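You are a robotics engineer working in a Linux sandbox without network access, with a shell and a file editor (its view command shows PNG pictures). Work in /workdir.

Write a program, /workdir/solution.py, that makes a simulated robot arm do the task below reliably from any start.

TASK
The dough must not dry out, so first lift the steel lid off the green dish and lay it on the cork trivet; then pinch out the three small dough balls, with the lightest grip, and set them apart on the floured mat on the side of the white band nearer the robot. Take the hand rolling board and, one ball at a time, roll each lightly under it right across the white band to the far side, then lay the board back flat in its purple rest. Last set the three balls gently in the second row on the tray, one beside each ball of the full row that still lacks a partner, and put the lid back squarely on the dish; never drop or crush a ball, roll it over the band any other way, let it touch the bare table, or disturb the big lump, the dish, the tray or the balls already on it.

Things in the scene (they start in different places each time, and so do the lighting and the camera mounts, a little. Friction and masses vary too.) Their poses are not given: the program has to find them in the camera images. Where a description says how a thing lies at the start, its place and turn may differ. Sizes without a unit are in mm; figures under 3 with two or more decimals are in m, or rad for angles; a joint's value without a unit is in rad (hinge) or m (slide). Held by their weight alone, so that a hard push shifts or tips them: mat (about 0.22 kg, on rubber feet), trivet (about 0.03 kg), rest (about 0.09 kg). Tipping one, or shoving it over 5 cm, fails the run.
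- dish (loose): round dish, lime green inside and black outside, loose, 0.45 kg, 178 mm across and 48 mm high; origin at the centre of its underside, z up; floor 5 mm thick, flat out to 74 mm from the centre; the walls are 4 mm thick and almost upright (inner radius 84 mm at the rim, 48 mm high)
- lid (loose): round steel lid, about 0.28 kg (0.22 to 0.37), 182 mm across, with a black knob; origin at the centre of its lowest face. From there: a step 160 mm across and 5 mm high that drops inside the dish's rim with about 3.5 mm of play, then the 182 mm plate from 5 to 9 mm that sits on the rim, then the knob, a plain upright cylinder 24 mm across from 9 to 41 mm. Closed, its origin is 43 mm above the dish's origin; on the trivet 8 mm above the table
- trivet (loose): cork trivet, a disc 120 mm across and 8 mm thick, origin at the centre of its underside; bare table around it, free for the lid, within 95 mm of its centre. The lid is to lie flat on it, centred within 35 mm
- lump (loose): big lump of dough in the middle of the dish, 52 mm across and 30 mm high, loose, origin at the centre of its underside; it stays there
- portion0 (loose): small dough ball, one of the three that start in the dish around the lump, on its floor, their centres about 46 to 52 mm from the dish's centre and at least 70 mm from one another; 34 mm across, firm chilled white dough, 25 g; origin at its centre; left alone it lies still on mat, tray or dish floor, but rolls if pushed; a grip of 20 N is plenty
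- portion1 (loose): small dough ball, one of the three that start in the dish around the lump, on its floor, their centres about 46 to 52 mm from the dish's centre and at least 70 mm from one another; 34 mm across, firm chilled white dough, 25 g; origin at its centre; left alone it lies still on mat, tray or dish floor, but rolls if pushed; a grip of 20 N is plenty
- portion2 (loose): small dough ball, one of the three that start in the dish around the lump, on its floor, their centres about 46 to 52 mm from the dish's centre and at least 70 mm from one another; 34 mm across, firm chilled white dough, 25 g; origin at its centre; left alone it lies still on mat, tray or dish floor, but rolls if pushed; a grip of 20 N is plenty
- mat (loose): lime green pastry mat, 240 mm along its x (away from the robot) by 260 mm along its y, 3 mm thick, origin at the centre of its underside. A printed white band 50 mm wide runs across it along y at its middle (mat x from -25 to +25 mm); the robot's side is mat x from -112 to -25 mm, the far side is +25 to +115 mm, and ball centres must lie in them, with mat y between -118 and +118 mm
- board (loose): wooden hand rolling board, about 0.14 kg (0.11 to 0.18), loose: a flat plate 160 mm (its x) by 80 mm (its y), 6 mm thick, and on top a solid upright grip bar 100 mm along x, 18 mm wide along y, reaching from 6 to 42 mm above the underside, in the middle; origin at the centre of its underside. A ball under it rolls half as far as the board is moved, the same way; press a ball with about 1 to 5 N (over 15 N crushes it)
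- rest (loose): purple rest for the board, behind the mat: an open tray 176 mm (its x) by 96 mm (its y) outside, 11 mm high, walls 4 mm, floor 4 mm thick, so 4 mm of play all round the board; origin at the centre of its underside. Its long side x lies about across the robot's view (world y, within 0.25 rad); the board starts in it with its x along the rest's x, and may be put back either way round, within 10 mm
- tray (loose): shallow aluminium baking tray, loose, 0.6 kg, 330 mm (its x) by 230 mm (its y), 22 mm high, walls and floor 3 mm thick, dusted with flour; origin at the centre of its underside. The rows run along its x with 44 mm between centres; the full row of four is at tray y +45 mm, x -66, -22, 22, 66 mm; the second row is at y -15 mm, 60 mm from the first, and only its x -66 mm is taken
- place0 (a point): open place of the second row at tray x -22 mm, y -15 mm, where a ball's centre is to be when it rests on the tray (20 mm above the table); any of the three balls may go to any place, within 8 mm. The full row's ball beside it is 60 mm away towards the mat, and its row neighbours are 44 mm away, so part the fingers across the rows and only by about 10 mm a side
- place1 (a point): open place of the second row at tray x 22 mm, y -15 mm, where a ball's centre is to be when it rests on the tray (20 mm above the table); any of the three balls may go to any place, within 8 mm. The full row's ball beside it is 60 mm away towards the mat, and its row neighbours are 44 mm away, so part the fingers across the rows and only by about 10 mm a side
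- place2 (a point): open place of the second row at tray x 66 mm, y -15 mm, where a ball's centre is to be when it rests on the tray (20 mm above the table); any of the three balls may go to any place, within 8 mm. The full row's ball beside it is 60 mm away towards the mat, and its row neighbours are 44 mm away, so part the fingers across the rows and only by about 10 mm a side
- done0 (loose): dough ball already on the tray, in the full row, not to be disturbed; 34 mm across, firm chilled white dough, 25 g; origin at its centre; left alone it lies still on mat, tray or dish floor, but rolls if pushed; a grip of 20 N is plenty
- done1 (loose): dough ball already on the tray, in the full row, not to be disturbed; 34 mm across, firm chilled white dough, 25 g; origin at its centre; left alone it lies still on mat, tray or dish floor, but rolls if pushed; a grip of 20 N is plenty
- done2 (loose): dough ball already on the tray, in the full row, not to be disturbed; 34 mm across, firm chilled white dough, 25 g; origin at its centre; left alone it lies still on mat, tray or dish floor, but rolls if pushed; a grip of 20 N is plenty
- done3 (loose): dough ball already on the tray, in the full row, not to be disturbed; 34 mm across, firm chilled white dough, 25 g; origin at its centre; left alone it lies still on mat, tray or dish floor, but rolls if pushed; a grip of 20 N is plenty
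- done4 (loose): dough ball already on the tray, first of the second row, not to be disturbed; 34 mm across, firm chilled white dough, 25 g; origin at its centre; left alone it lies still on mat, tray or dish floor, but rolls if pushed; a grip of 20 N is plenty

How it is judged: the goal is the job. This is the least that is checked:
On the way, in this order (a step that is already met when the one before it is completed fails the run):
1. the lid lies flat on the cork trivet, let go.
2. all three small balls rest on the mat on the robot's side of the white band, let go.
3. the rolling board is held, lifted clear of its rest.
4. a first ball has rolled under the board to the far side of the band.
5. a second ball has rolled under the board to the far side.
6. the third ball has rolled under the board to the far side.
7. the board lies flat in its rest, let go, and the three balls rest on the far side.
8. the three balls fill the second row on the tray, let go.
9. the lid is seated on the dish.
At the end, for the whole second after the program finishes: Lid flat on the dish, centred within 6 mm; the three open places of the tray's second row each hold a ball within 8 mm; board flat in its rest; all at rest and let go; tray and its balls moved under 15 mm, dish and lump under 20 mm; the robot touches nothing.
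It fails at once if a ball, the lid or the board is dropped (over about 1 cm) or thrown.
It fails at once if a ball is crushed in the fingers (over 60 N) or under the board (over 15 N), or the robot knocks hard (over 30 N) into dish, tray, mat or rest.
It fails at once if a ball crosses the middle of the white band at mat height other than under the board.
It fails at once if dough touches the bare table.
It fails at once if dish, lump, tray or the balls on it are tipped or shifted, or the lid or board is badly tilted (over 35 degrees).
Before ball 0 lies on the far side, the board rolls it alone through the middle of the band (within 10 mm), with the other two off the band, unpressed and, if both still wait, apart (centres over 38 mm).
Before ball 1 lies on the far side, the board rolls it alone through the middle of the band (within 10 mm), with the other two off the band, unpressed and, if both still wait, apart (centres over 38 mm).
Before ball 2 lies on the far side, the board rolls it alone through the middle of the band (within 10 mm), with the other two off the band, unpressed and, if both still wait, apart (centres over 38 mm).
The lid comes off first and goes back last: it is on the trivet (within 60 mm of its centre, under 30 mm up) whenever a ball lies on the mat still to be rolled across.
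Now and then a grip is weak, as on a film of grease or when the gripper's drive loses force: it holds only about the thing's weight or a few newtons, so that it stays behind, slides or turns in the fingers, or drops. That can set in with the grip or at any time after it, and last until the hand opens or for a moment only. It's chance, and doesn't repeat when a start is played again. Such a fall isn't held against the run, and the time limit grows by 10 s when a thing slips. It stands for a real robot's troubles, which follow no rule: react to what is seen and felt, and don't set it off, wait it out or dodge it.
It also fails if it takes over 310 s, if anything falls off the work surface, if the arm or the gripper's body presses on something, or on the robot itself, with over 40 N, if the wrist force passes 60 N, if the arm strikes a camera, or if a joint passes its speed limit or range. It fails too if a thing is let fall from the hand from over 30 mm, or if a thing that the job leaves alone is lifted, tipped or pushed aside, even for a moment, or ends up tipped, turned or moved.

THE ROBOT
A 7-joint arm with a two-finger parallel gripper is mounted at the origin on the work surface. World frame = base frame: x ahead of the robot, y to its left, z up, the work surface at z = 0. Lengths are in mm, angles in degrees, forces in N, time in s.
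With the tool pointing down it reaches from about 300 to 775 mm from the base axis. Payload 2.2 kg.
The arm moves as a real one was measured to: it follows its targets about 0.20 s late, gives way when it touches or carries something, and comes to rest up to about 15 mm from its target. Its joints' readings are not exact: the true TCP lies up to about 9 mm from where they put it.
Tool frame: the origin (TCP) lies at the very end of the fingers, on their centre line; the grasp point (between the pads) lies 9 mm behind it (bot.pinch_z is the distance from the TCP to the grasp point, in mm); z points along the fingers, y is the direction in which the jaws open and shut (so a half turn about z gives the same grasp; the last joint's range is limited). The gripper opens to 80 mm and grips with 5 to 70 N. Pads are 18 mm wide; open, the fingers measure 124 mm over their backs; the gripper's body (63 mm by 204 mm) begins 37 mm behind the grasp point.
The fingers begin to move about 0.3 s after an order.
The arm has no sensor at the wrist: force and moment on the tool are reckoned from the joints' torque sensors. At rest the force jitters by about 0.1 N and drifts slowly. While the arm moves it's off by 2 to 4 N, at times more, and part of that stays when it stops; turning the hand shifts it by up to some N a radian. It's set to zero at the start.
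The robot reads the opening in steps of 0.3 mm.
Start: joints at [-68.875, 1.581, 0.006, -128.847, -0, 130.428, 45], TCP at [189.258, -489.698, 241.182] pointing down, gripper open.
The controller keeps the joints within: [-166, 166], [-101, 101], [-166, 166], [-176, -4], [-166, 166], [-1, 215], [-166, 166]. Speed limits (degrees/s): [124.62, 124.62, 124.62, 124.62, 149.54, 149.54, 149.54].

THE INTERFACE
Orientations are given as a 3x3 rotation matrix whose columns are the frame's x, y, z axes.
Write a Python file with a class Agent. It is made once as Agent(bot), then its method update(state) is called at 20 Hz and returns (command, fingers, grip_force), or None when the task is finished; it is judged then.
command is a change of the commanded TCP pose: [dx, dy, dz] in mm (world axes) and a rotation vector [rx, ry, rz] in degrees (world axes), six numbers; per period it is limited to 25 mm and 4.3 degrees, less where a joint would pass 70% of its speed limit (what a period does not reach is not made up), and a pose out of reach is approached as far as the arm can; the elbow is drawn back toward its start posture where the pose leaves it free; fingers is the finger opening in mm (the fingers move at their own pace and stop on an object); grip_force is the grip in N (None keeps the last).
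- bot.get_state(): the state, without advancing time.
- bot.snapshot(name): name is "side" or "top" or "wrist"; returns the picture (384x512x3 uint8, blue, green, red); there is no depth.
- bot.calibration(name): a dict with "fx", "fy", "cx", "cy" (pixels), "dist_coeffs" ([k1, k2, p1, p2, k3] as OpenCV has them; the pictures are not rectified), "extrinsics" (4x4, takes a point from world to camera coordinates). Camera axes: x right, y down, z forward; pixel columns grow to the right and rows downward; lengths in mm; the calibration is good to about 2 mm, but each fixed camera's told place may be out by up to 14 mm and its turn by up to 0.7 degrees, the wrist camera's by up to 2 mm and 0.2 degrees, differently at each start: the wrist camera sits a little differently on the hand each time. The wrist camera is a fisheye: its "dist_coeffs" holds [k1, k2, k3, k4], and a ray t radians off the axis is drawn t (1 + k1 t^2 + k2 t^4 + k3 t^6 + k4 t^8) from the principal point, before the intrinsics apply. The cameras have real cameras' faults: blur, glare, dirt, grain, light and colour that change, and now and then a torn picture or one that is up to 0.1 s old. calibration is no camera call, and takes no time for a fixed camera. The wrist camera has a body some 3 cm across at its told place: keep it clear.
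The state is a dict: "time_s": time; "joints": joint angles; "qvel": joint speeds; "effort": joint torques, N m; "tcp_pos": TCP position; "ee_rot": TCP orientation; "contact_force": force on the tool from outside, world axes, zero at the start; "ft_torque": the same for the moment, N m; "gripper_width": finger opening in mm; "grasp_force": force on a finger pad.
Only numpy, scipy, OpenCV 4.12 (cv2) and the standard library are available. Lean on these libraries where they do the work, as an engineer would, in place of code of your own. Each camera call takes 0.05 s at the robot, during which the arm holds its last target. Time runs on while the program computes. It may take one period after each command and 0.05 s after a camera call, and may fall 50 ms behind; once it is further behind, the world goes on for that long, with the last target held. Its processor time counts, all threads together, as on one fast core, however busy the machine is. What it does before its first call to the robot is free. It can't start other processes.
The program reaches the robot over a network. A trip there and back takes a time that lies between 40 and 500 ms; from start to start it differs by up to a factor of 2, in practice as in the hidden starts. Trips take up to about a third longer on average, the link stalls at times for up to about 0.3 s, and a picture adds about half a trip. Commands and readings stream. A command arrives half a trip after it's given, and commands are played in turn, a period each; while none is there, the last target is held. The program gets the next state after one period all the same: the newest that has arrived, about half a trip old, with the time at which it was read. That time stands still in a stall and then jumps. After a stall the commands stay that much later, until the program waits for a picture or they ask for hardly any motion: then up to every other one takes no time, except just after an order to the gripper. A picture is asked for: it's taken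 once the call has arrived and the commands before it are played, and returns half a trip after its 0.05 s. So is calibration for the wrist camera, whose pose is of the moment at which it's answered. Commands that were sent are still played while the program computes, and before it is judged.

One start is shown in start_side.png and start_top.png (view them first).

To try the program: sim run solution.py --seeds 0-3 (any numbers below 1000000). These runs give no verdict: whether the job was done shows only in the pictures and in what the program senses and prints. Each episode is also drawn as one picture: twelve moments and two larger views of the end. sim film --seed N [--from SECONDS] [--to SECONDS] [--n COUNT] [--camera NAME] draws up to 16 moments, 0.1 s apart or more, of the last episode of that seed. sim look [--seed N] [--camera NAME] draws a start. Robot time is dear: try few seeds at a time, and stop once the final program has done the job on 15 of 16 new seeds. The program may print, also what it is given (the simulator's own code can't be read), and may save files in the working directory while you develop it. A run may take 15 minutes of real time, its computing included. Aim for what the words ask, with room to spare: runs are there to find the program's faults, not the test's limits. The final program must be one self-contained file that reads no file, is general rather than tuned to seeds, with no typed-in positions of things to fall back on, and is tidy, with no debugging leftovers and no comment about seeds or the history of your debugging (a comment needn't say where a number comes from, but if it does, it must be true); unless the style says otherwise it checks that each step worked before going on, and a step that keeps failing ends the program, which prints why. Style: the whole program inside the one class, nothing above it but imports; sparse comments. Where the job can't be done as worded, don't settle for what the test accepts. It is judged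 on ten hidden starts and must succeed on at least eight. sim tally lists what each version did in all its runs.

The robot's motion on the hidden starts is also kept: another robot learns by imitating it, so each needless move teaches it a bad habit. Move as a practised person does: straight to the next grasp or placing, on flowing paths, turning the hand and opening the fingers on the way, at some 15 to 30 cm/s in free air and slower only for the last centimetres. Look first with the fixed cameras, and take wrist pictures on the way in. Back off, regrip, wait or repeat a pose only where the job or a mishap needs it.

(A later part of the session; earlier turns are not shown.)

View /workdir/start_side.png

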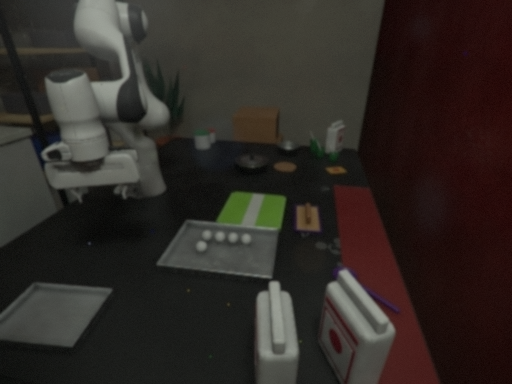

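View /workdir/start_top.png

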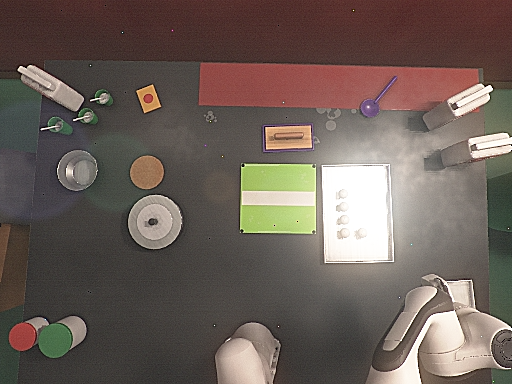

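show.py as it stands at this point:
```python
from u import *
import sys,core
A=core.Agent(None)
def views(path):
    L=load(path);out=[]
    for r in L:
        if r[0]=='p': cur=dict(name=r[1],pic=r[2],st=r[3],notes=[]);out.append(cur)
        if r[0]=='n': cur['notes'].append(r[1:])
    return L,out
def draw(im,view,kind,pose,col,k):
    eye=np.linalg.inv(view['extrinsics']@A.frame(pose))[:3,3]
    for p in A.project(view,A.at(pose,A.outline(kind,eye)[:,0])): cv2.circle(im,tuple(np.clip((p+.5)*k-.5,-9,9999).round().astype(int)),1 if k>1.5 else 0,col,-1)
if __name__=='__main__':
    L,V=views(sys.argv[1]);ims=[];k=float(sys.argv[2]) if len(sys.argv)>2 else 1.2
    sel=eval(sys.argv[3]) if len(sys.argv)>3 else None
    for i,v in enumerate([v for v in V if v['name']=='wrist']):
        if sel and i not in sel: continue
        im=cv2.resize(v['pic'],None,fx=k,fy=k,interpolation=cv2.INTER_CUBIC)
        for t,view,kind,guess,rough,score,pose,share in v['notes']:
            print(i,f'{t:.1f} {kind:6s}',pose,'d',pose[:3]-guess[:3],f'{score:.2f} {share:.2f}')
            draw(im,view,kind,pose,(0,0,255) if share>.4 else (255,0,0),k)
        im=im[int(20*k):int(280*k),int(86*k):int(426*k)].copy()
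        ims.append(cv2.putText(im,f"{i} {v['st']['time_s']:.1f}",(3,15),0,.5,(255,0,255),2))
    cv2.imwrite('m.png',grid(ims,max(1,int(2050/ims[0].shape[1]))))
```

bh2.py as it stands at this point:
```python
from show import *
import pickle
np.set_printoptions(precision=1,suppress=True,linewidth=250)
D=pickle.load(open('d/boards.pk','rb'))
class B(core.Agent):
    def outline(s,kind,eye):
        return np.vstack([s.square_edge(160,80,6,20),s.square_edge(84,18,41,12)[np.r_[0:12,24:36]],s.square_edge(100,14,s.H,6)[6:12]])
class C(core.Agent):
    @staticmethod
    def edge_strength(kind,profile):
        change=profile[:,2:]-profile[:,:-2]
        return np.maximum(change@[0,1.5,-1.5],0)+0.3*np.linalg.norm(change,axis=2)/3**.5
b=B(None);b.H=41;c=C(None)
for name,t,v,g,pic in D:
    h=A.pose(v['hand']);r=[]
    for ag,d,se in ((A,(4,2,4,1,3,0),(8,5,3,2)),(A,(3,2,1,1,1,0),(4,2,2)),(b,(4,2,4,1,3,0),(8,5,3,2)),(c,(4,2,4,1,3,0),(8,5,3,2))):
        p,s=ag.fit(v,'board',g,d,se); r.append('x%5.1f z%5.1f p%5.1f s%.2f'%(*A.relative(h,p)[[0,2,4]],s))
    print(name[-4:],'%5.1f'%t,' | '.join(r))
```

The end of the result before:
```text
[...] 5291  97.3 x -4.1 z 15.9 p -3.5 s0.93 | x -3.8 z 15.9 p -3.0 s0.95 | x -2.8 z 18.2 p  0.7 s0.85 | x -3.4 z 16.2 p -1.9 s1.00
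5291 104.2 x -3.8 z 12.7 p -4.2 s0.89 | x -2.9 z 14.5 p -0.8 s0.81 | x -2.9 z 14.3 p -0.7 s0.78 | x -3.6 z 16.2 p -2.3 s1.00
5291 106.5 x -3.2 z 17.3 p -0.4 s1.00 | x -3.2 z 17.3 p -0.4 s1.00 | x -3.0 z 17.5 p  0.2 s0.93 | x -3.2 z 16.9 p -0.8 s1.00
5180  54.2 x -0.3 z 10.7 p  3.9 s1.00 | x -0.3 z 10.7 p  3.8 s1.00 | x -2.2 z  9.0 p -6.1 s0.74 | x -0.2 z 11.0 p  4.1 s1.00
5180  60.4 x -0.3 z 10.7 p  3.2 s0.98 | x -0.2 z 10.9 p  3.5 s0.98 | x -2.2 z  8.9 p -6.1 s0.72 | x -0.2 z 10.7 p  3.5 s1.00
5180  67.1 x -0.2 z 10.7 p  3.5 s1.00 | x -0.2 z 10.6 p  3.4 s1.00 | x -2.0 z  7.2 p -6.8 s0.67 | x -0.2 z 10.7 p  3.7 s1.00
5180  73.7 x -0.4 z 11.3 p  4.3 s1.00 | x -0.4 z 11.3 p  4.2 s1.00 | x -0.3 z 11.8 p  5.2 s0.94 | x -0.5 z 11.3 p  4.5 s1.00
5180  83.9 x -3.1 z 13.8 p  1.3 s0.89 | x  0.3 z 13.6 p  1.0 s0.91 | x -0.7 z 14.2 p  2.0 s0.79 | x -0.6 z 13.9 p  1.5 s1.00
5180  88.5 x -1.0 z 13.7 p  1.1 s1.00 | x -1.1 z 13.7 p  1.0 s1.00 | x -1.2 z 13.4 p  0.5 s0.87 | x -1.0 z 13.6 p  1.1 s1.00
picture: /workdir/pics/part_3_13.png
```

```bash
cd /workdir && cat > bh2.py <<'EOF'
from show import *
import pickle
D=pickle.load(open('d/boards.pk','rb'))
def mk(f):
    class C(core.Agent):
        @staticmethod
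        def edge_strength(kind,profile): return f(profile[:,2:]-profile[:,:-2])
    return C(None)
nm=lambda c:np.linalg.norm(c,axis=2)/3**.5
V=[A,mk(lambda c:np.maximum(c@[0,1.5,-1.5],0)+0.3*nm(c)),mk(lambda c:np.maximum(np.maximum(c@[0,1.5,-1.5],c@[.8,0,-.8]),0)+0.3*nm(c)),mk(lambda c:np.maximum(c@[0.5,1,-1.5],0)+0.3*nm(c)),mk(lambda c:np.maximum(c@[0.5,1,-1.5],0)+0.5*nm(c))]
R={}
for name,t,v,g,pic in D:
    h=A.pose(v['hand'])
    for k,ag in enumerate(V):
        p,s=ag.fit(v,'board',g,(4,2,4,1,3,0),(8,5,3,2)); R.setdefault(name,{}).setdefault(k,[]).append([*A.relative(h,p)[[0,2,4]],s])
for name in R:
    print(name,' | '.join('x%.1f z%.1f p%.1f s%.2f'%(*np.ptp(np.array(r)[:4,:3],axis=0),np.min(np.array(r)[:,3])) for r in R[name].values()))
EOF
python3 bh2.py
```

View /workdir/pics/part_3_13.png

```bash
cd /workdir && python3 show.py d/r18375180.pkl 1.5 "list(range(2,22))"
```

View /workdir/m.png

```text
r17180490 x0.6 z1.2 p1.4 s0.84 | x0.2 z0.4 p0.6 s0.95 | x0.8 z0.8 p2.2 s0.95 | x0.8 z0.2 p2.4 s0.91 | x0.7 z0.5 p2.2 s0.93
r17180579 x0.6 z0.8 p1.6 s0.93 | x0.4 z0.5 p0.4 s1.00 | x0.1 z0.6 p0.2 s0.98 | x0.2 z0.5 p0.5 s0.98 | x0.7 z0.7 p1.6 s0.93
r17519192 x0.2 z0.2 p0.5 s0.93 | x0.4 z0.2 p0.4 s1.00 | x0.2 z0.1 p0.4 s0.98 | x0.3 z0.1 p0.5 s1.00 | x0.3 z0.3 p0.6 s0.98
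r17519988 x0.5 z2.2 p3.1 s0.84 | x0.3 z0.5 p0.4 s0.91 | x0.3 z0.7 p0.7 s0.91 | x0.3 z1.0 p0.9 s0.93 | x0.3 z0.9 p1.0 s0.86
r17519954 x0.0 z1.1 p0.6 s0.88 | x0.1 z0.3 p0.2 s1.00 | x0.3 z0.2 p0.3 s1.00 | x0.3 z0.2 p0.3 s1.00 | x0.2 z0.1 p0.3 s1.00
r17519731 x0.3 z0.6 p1.1 s0.91 | x0.2 z0.5 p0.6 s1.00 | x0.3 z0.5 p1.1 s1.00 | x0.3 z0.3 p0.9 s1.00 | x0.3 z0.5 p1.2 s1.00
r18039497 x1.2 z0.2 p0.3 s0.56 | x1.1 z0.4 p0.3 s0.48 | x0.6 z0.7 p0.5 s0.48 | x0.7 z0.6 p0.6 s0.45 | x0.8 z0.5 p0.5 s0.45
r18039156 x0.4 z0.4 p0.3 s0.95 | x0.5 z0.1 p0.4 s0.98 | x1.0 z0.9 p2.1 s0.93 | x0.9 z1.0 p2.1 s0.95 | x0.4 z0.3 p0.5 s0.98
r18039501 x0.4 z0.2 p1.1 s0.91 | x3.3 z0.3 p0.8 s0.98 | x0.4 z0.4 p0.9 s1.00 | x0.4 z0.3 p0.9 s1.00 | x0.4 z0.4 p0.8 s1.00
r18375291 x2.0 z1.8 p4.0 s0.89 | x1.0 z1.4 p1.0 s0.89 | x1.0 z1.4 p1.0 s1.00 | x1.0 z1.3 p0.9 s1.00 | x1.0 z1.4 p1.1 s0.89
r18375180 x0.2 z0.7 p1.1 s0.89 | x0.3 z0.6 p0.9 s1.00 | x0.2 z0.4 p0.4 s0.98 | x0.3 z0.4 p0.7 s1.00 | x0.3 z0.6 p0.9 s0.95
```

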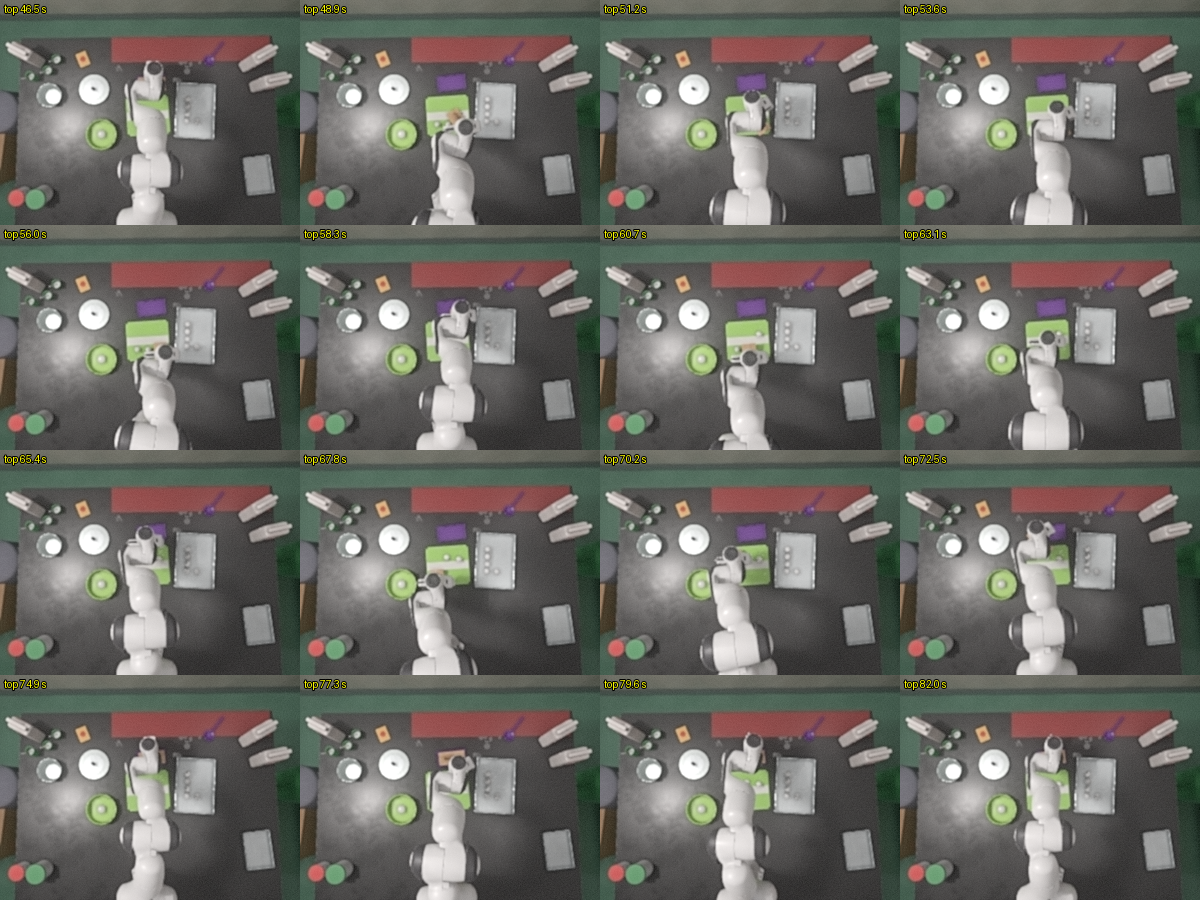

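```text
2 12.3 dish   [378.9 273.    3.7   0.    0.    0. ] d [-0.7  0.6  1.4] 0.64 1.00
2 12.3 ball   [423.3 286.4  25.7   0.    0.    0. ] d [44.4 13.3  0. ] 0.94 0.97
2 12.3 ball   [368.8 225.9  25.7   0.    0.    0. ] d [-10.2 -47.2   0. ] 0.92 0.86
2 12.3 ball   [342.4 305.6  25.7   0.    0.    0. ] d [-36.6  32.6   0. ] 0.82 0.96
2 12.3 lid    [656.5 329.5  15.5  16.7   0.    0. ] d [0.5 7.5 2.9] 0.79 0.81
3 17.3 ball   [423.7 282.3  22.3   0.    0.    0. ] d [-1.  32.7  0. ] 0.90 1.00
4 17.7 ball   [423.4 281.9  22.3   0.    0.    0. ] d [-1.3 32.4  0. ] 0.92 0.86
4 17.7 ball   [369.9 223.9  25.7   0.    0.    0. ] d [ 1.1 -1.9  0. ] 0.90 0.81
4 17.7 ball   [343.6 303.3  25.7   0.    0.    0. ] d [ 1.2 -2.4  0. ] 0.88 0.78
5 18.9 ball   [423.7 282.6  25.7   0.    0.    0. ] d [0.3 0.7 0. ] 0.94 0.89
6 23.8 mat    [487.3  -9.    4.2   4.3  -0.9  -0.6] d [-5.4 -1.3  1.9] 1.16 0.98
6 23.8 tray   [ 518.2 -298.3    8.    -3.1   -0.6   -0.8] d [ 0.1 -1.7  5.7] 0.59 1.00
7 28.4 ball   [341.  306.3  25.7   0.    0.    0. ] d [-1.4  0.7  0. ] 0.91 1.00
8 36.4 ball   [368.4 227.2  25.7   0.    0.    0. ] d [-0.4  1.4  0. ] 0.99 0.78
9 44.0 board  [689.9 -34.    9.5  97.6   0.    0. ] d [-12.5   2.5   3.3] 1.14 0.88
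9 44.0 rest   [690.6 -34.    7.1  96.7   0.    0. ] d [0.7 0.  1.6] 0.88 1.00
10 49.5 board  [450.5 -73.7  29.3  32.   16.2   1.3] d [11.6  7.8 19.8] 0.84 0.99
10 49.5 board  [450.5 -73.7  29.3  32.   16.1   1.3] d [11.5  7.8 19.8] 1.03 0.99
10 49.5 board  [450.6 -73.7  29.3  32.   16.3   1.4] d [11.6  7.8 19.7] 0.89 0.99
11 50.9 board  [451.7 -74.6  26.6  29.8  21.7  -0.5] d [ 1.2 -0.9 -2.7] 0.75 0.86
11 50.9 board  [451.7 -74.6  26.4  29.8  22.   -0.2] d [ 1.2 -0.9 -2.9] 0.72 0.88
11 50.9 board  [434.7 -92.4  23.   34.3 -31.9  -2.2] d [-15.8 -18.7  -6.3] 0.50 0.41
12 54.2 board  [391.5 -92.3  68.7   7.5  -3.5  -0.4] d [ 1.3 -1.5  4.1] 0.00 1.00
12 54.2 ball   [433.5  55.5  24.2   0.    0.    0. ] d [-0.5 -3.8  0. ] 0.93 1.00
12 54.2 ball   [433.8 -11.7  24.2   0.    0.    0. ] d [-5.6  0.7  0. ] 0.92 1.00
13 60.4 board  [389.  -19.4  67.6   6.7  -3.1  -0.4] d [ 1.1 -1.5  4.4] 0.00 1.00
13 60.4 ball   [529.4 -74.4  24.2   0.    0.    0. ] d [-17.9   2.3   0. ] 0.92 0.97
13 60.4 ball   [435.1  57.4  24.2   0.    0.    0. ] d [ 1. -2.  0.] 0.82 1.00
14 67.1 board  [383.2  53.6  67.    6.5  -3.6  -0.1] d [ 1.1 -1.5  4.2] 0.00 1.00
14 67.1 ball   [532.7 -75.9  24.2   0.    0.    0. ] d [ 3.3 -1.6  0. ] 0.92 0.97
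14 67.1 ball   [542.9   0.8  24.2   0.    0.    0. ] d [0.6 5.6 0. ] 0.97 0.97
15 73.7 board  [690.5 -32.   51.3  98.   -4.8   0.1] d [1.5 1.5 3.6] 0.00 1.00
15 73.7 ball   [521.4 -83.9  24.2   0.    0.    0. ] d [-8.  -9.5  0. ] 0.64 0.69
15 73.7 ball   [539.8  60.4  24.2   0.    0.    0. ] d [ 2.8 -6.6  0. ] 0.69 0.94
15 73.7 ball   [538.   -6.4  24.2   0.    0.    0. ] d [-4.3 -1.6  0. ] 0.79 0.86
16 78.0 ball   [525.6 -78.7  24.2   0.    0.    0. ] d [-3.9 -4.3  0. ] 0.79 1.00
16 78.0 ball   [537.1  61.7  24.2   0.    0.    0. ] d [-0.  -5.3  0. ] 0.76 0.94
16 78.0 ball   [537.1  -4.5  24.2   0.    0.    0. ] d [-5.3  0.3  0. ] 0.68 0.97
17 79.9 board  [688.  -37.7   8.1 -83.6   0.    0. ] d [-2.6 -3.8 -1.5] 1.09 0.96
17 79.9 rest   [689.4 -36.2   8.5  97.1   0.    0. ] d [-1.2 -2.2  3. ] 0.88 1.00
18 83.9 board  [518.9 -80.4  64.4   3.6  -1.5   0.1] d [ 3.5 -0.9  0.2] 0.00 0.89
18 83.9 ball   [537.6  61.3  24.2   0.    0.    0. ] d [ 0.5 -5.7  0. ] 0.88 0.94
18 83.9 ball   [537.3  -4.8  24.2   0.    0.    0. ] d [-5. -0.  0.] 0.72 1.00
19 88.5 board  [686.7 -37.5  49.6 -81.9  -1.4  -0.2] d [-0.9 -1.5  0.2] 0.00 1.00
19 88.5 ball   [544.7 -79.3  24.2   0.    0.    0. ] d [-3.2 -2.3  0. ] 0.75 0.89
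19 88.5 ball   [537.1  67.   24.2   0.    0.    0. ] d [0. 0. 0.] 0.00 0.00
19 88.5 ball   [534.4  -7.9  24.2   0.    0.    0. ] d [-7.9 -3.   0. ] 0.72 0.93
20 92.6 ball   [548.4 -77.2  24.2   0.    0.    0. ] d [ 0.5 -0.2  0. ] 0.71 0.92
20 92.6 ball   [537.9  59.8  24.2   0.    0.    0. ] d [ 0.8 -7.2  0. ] 0.68 0.97
20 92.6 ball   [537.1  -5.9  24.2   0.    0.    0. ] d [-5.2 -1.1  0. ] 0.75 0.92
21 93.9 ball   [548.6 -75.5  24.2   0.    0.    0. ] d [0.2 1.7 0. ] 0.90 1.00
```

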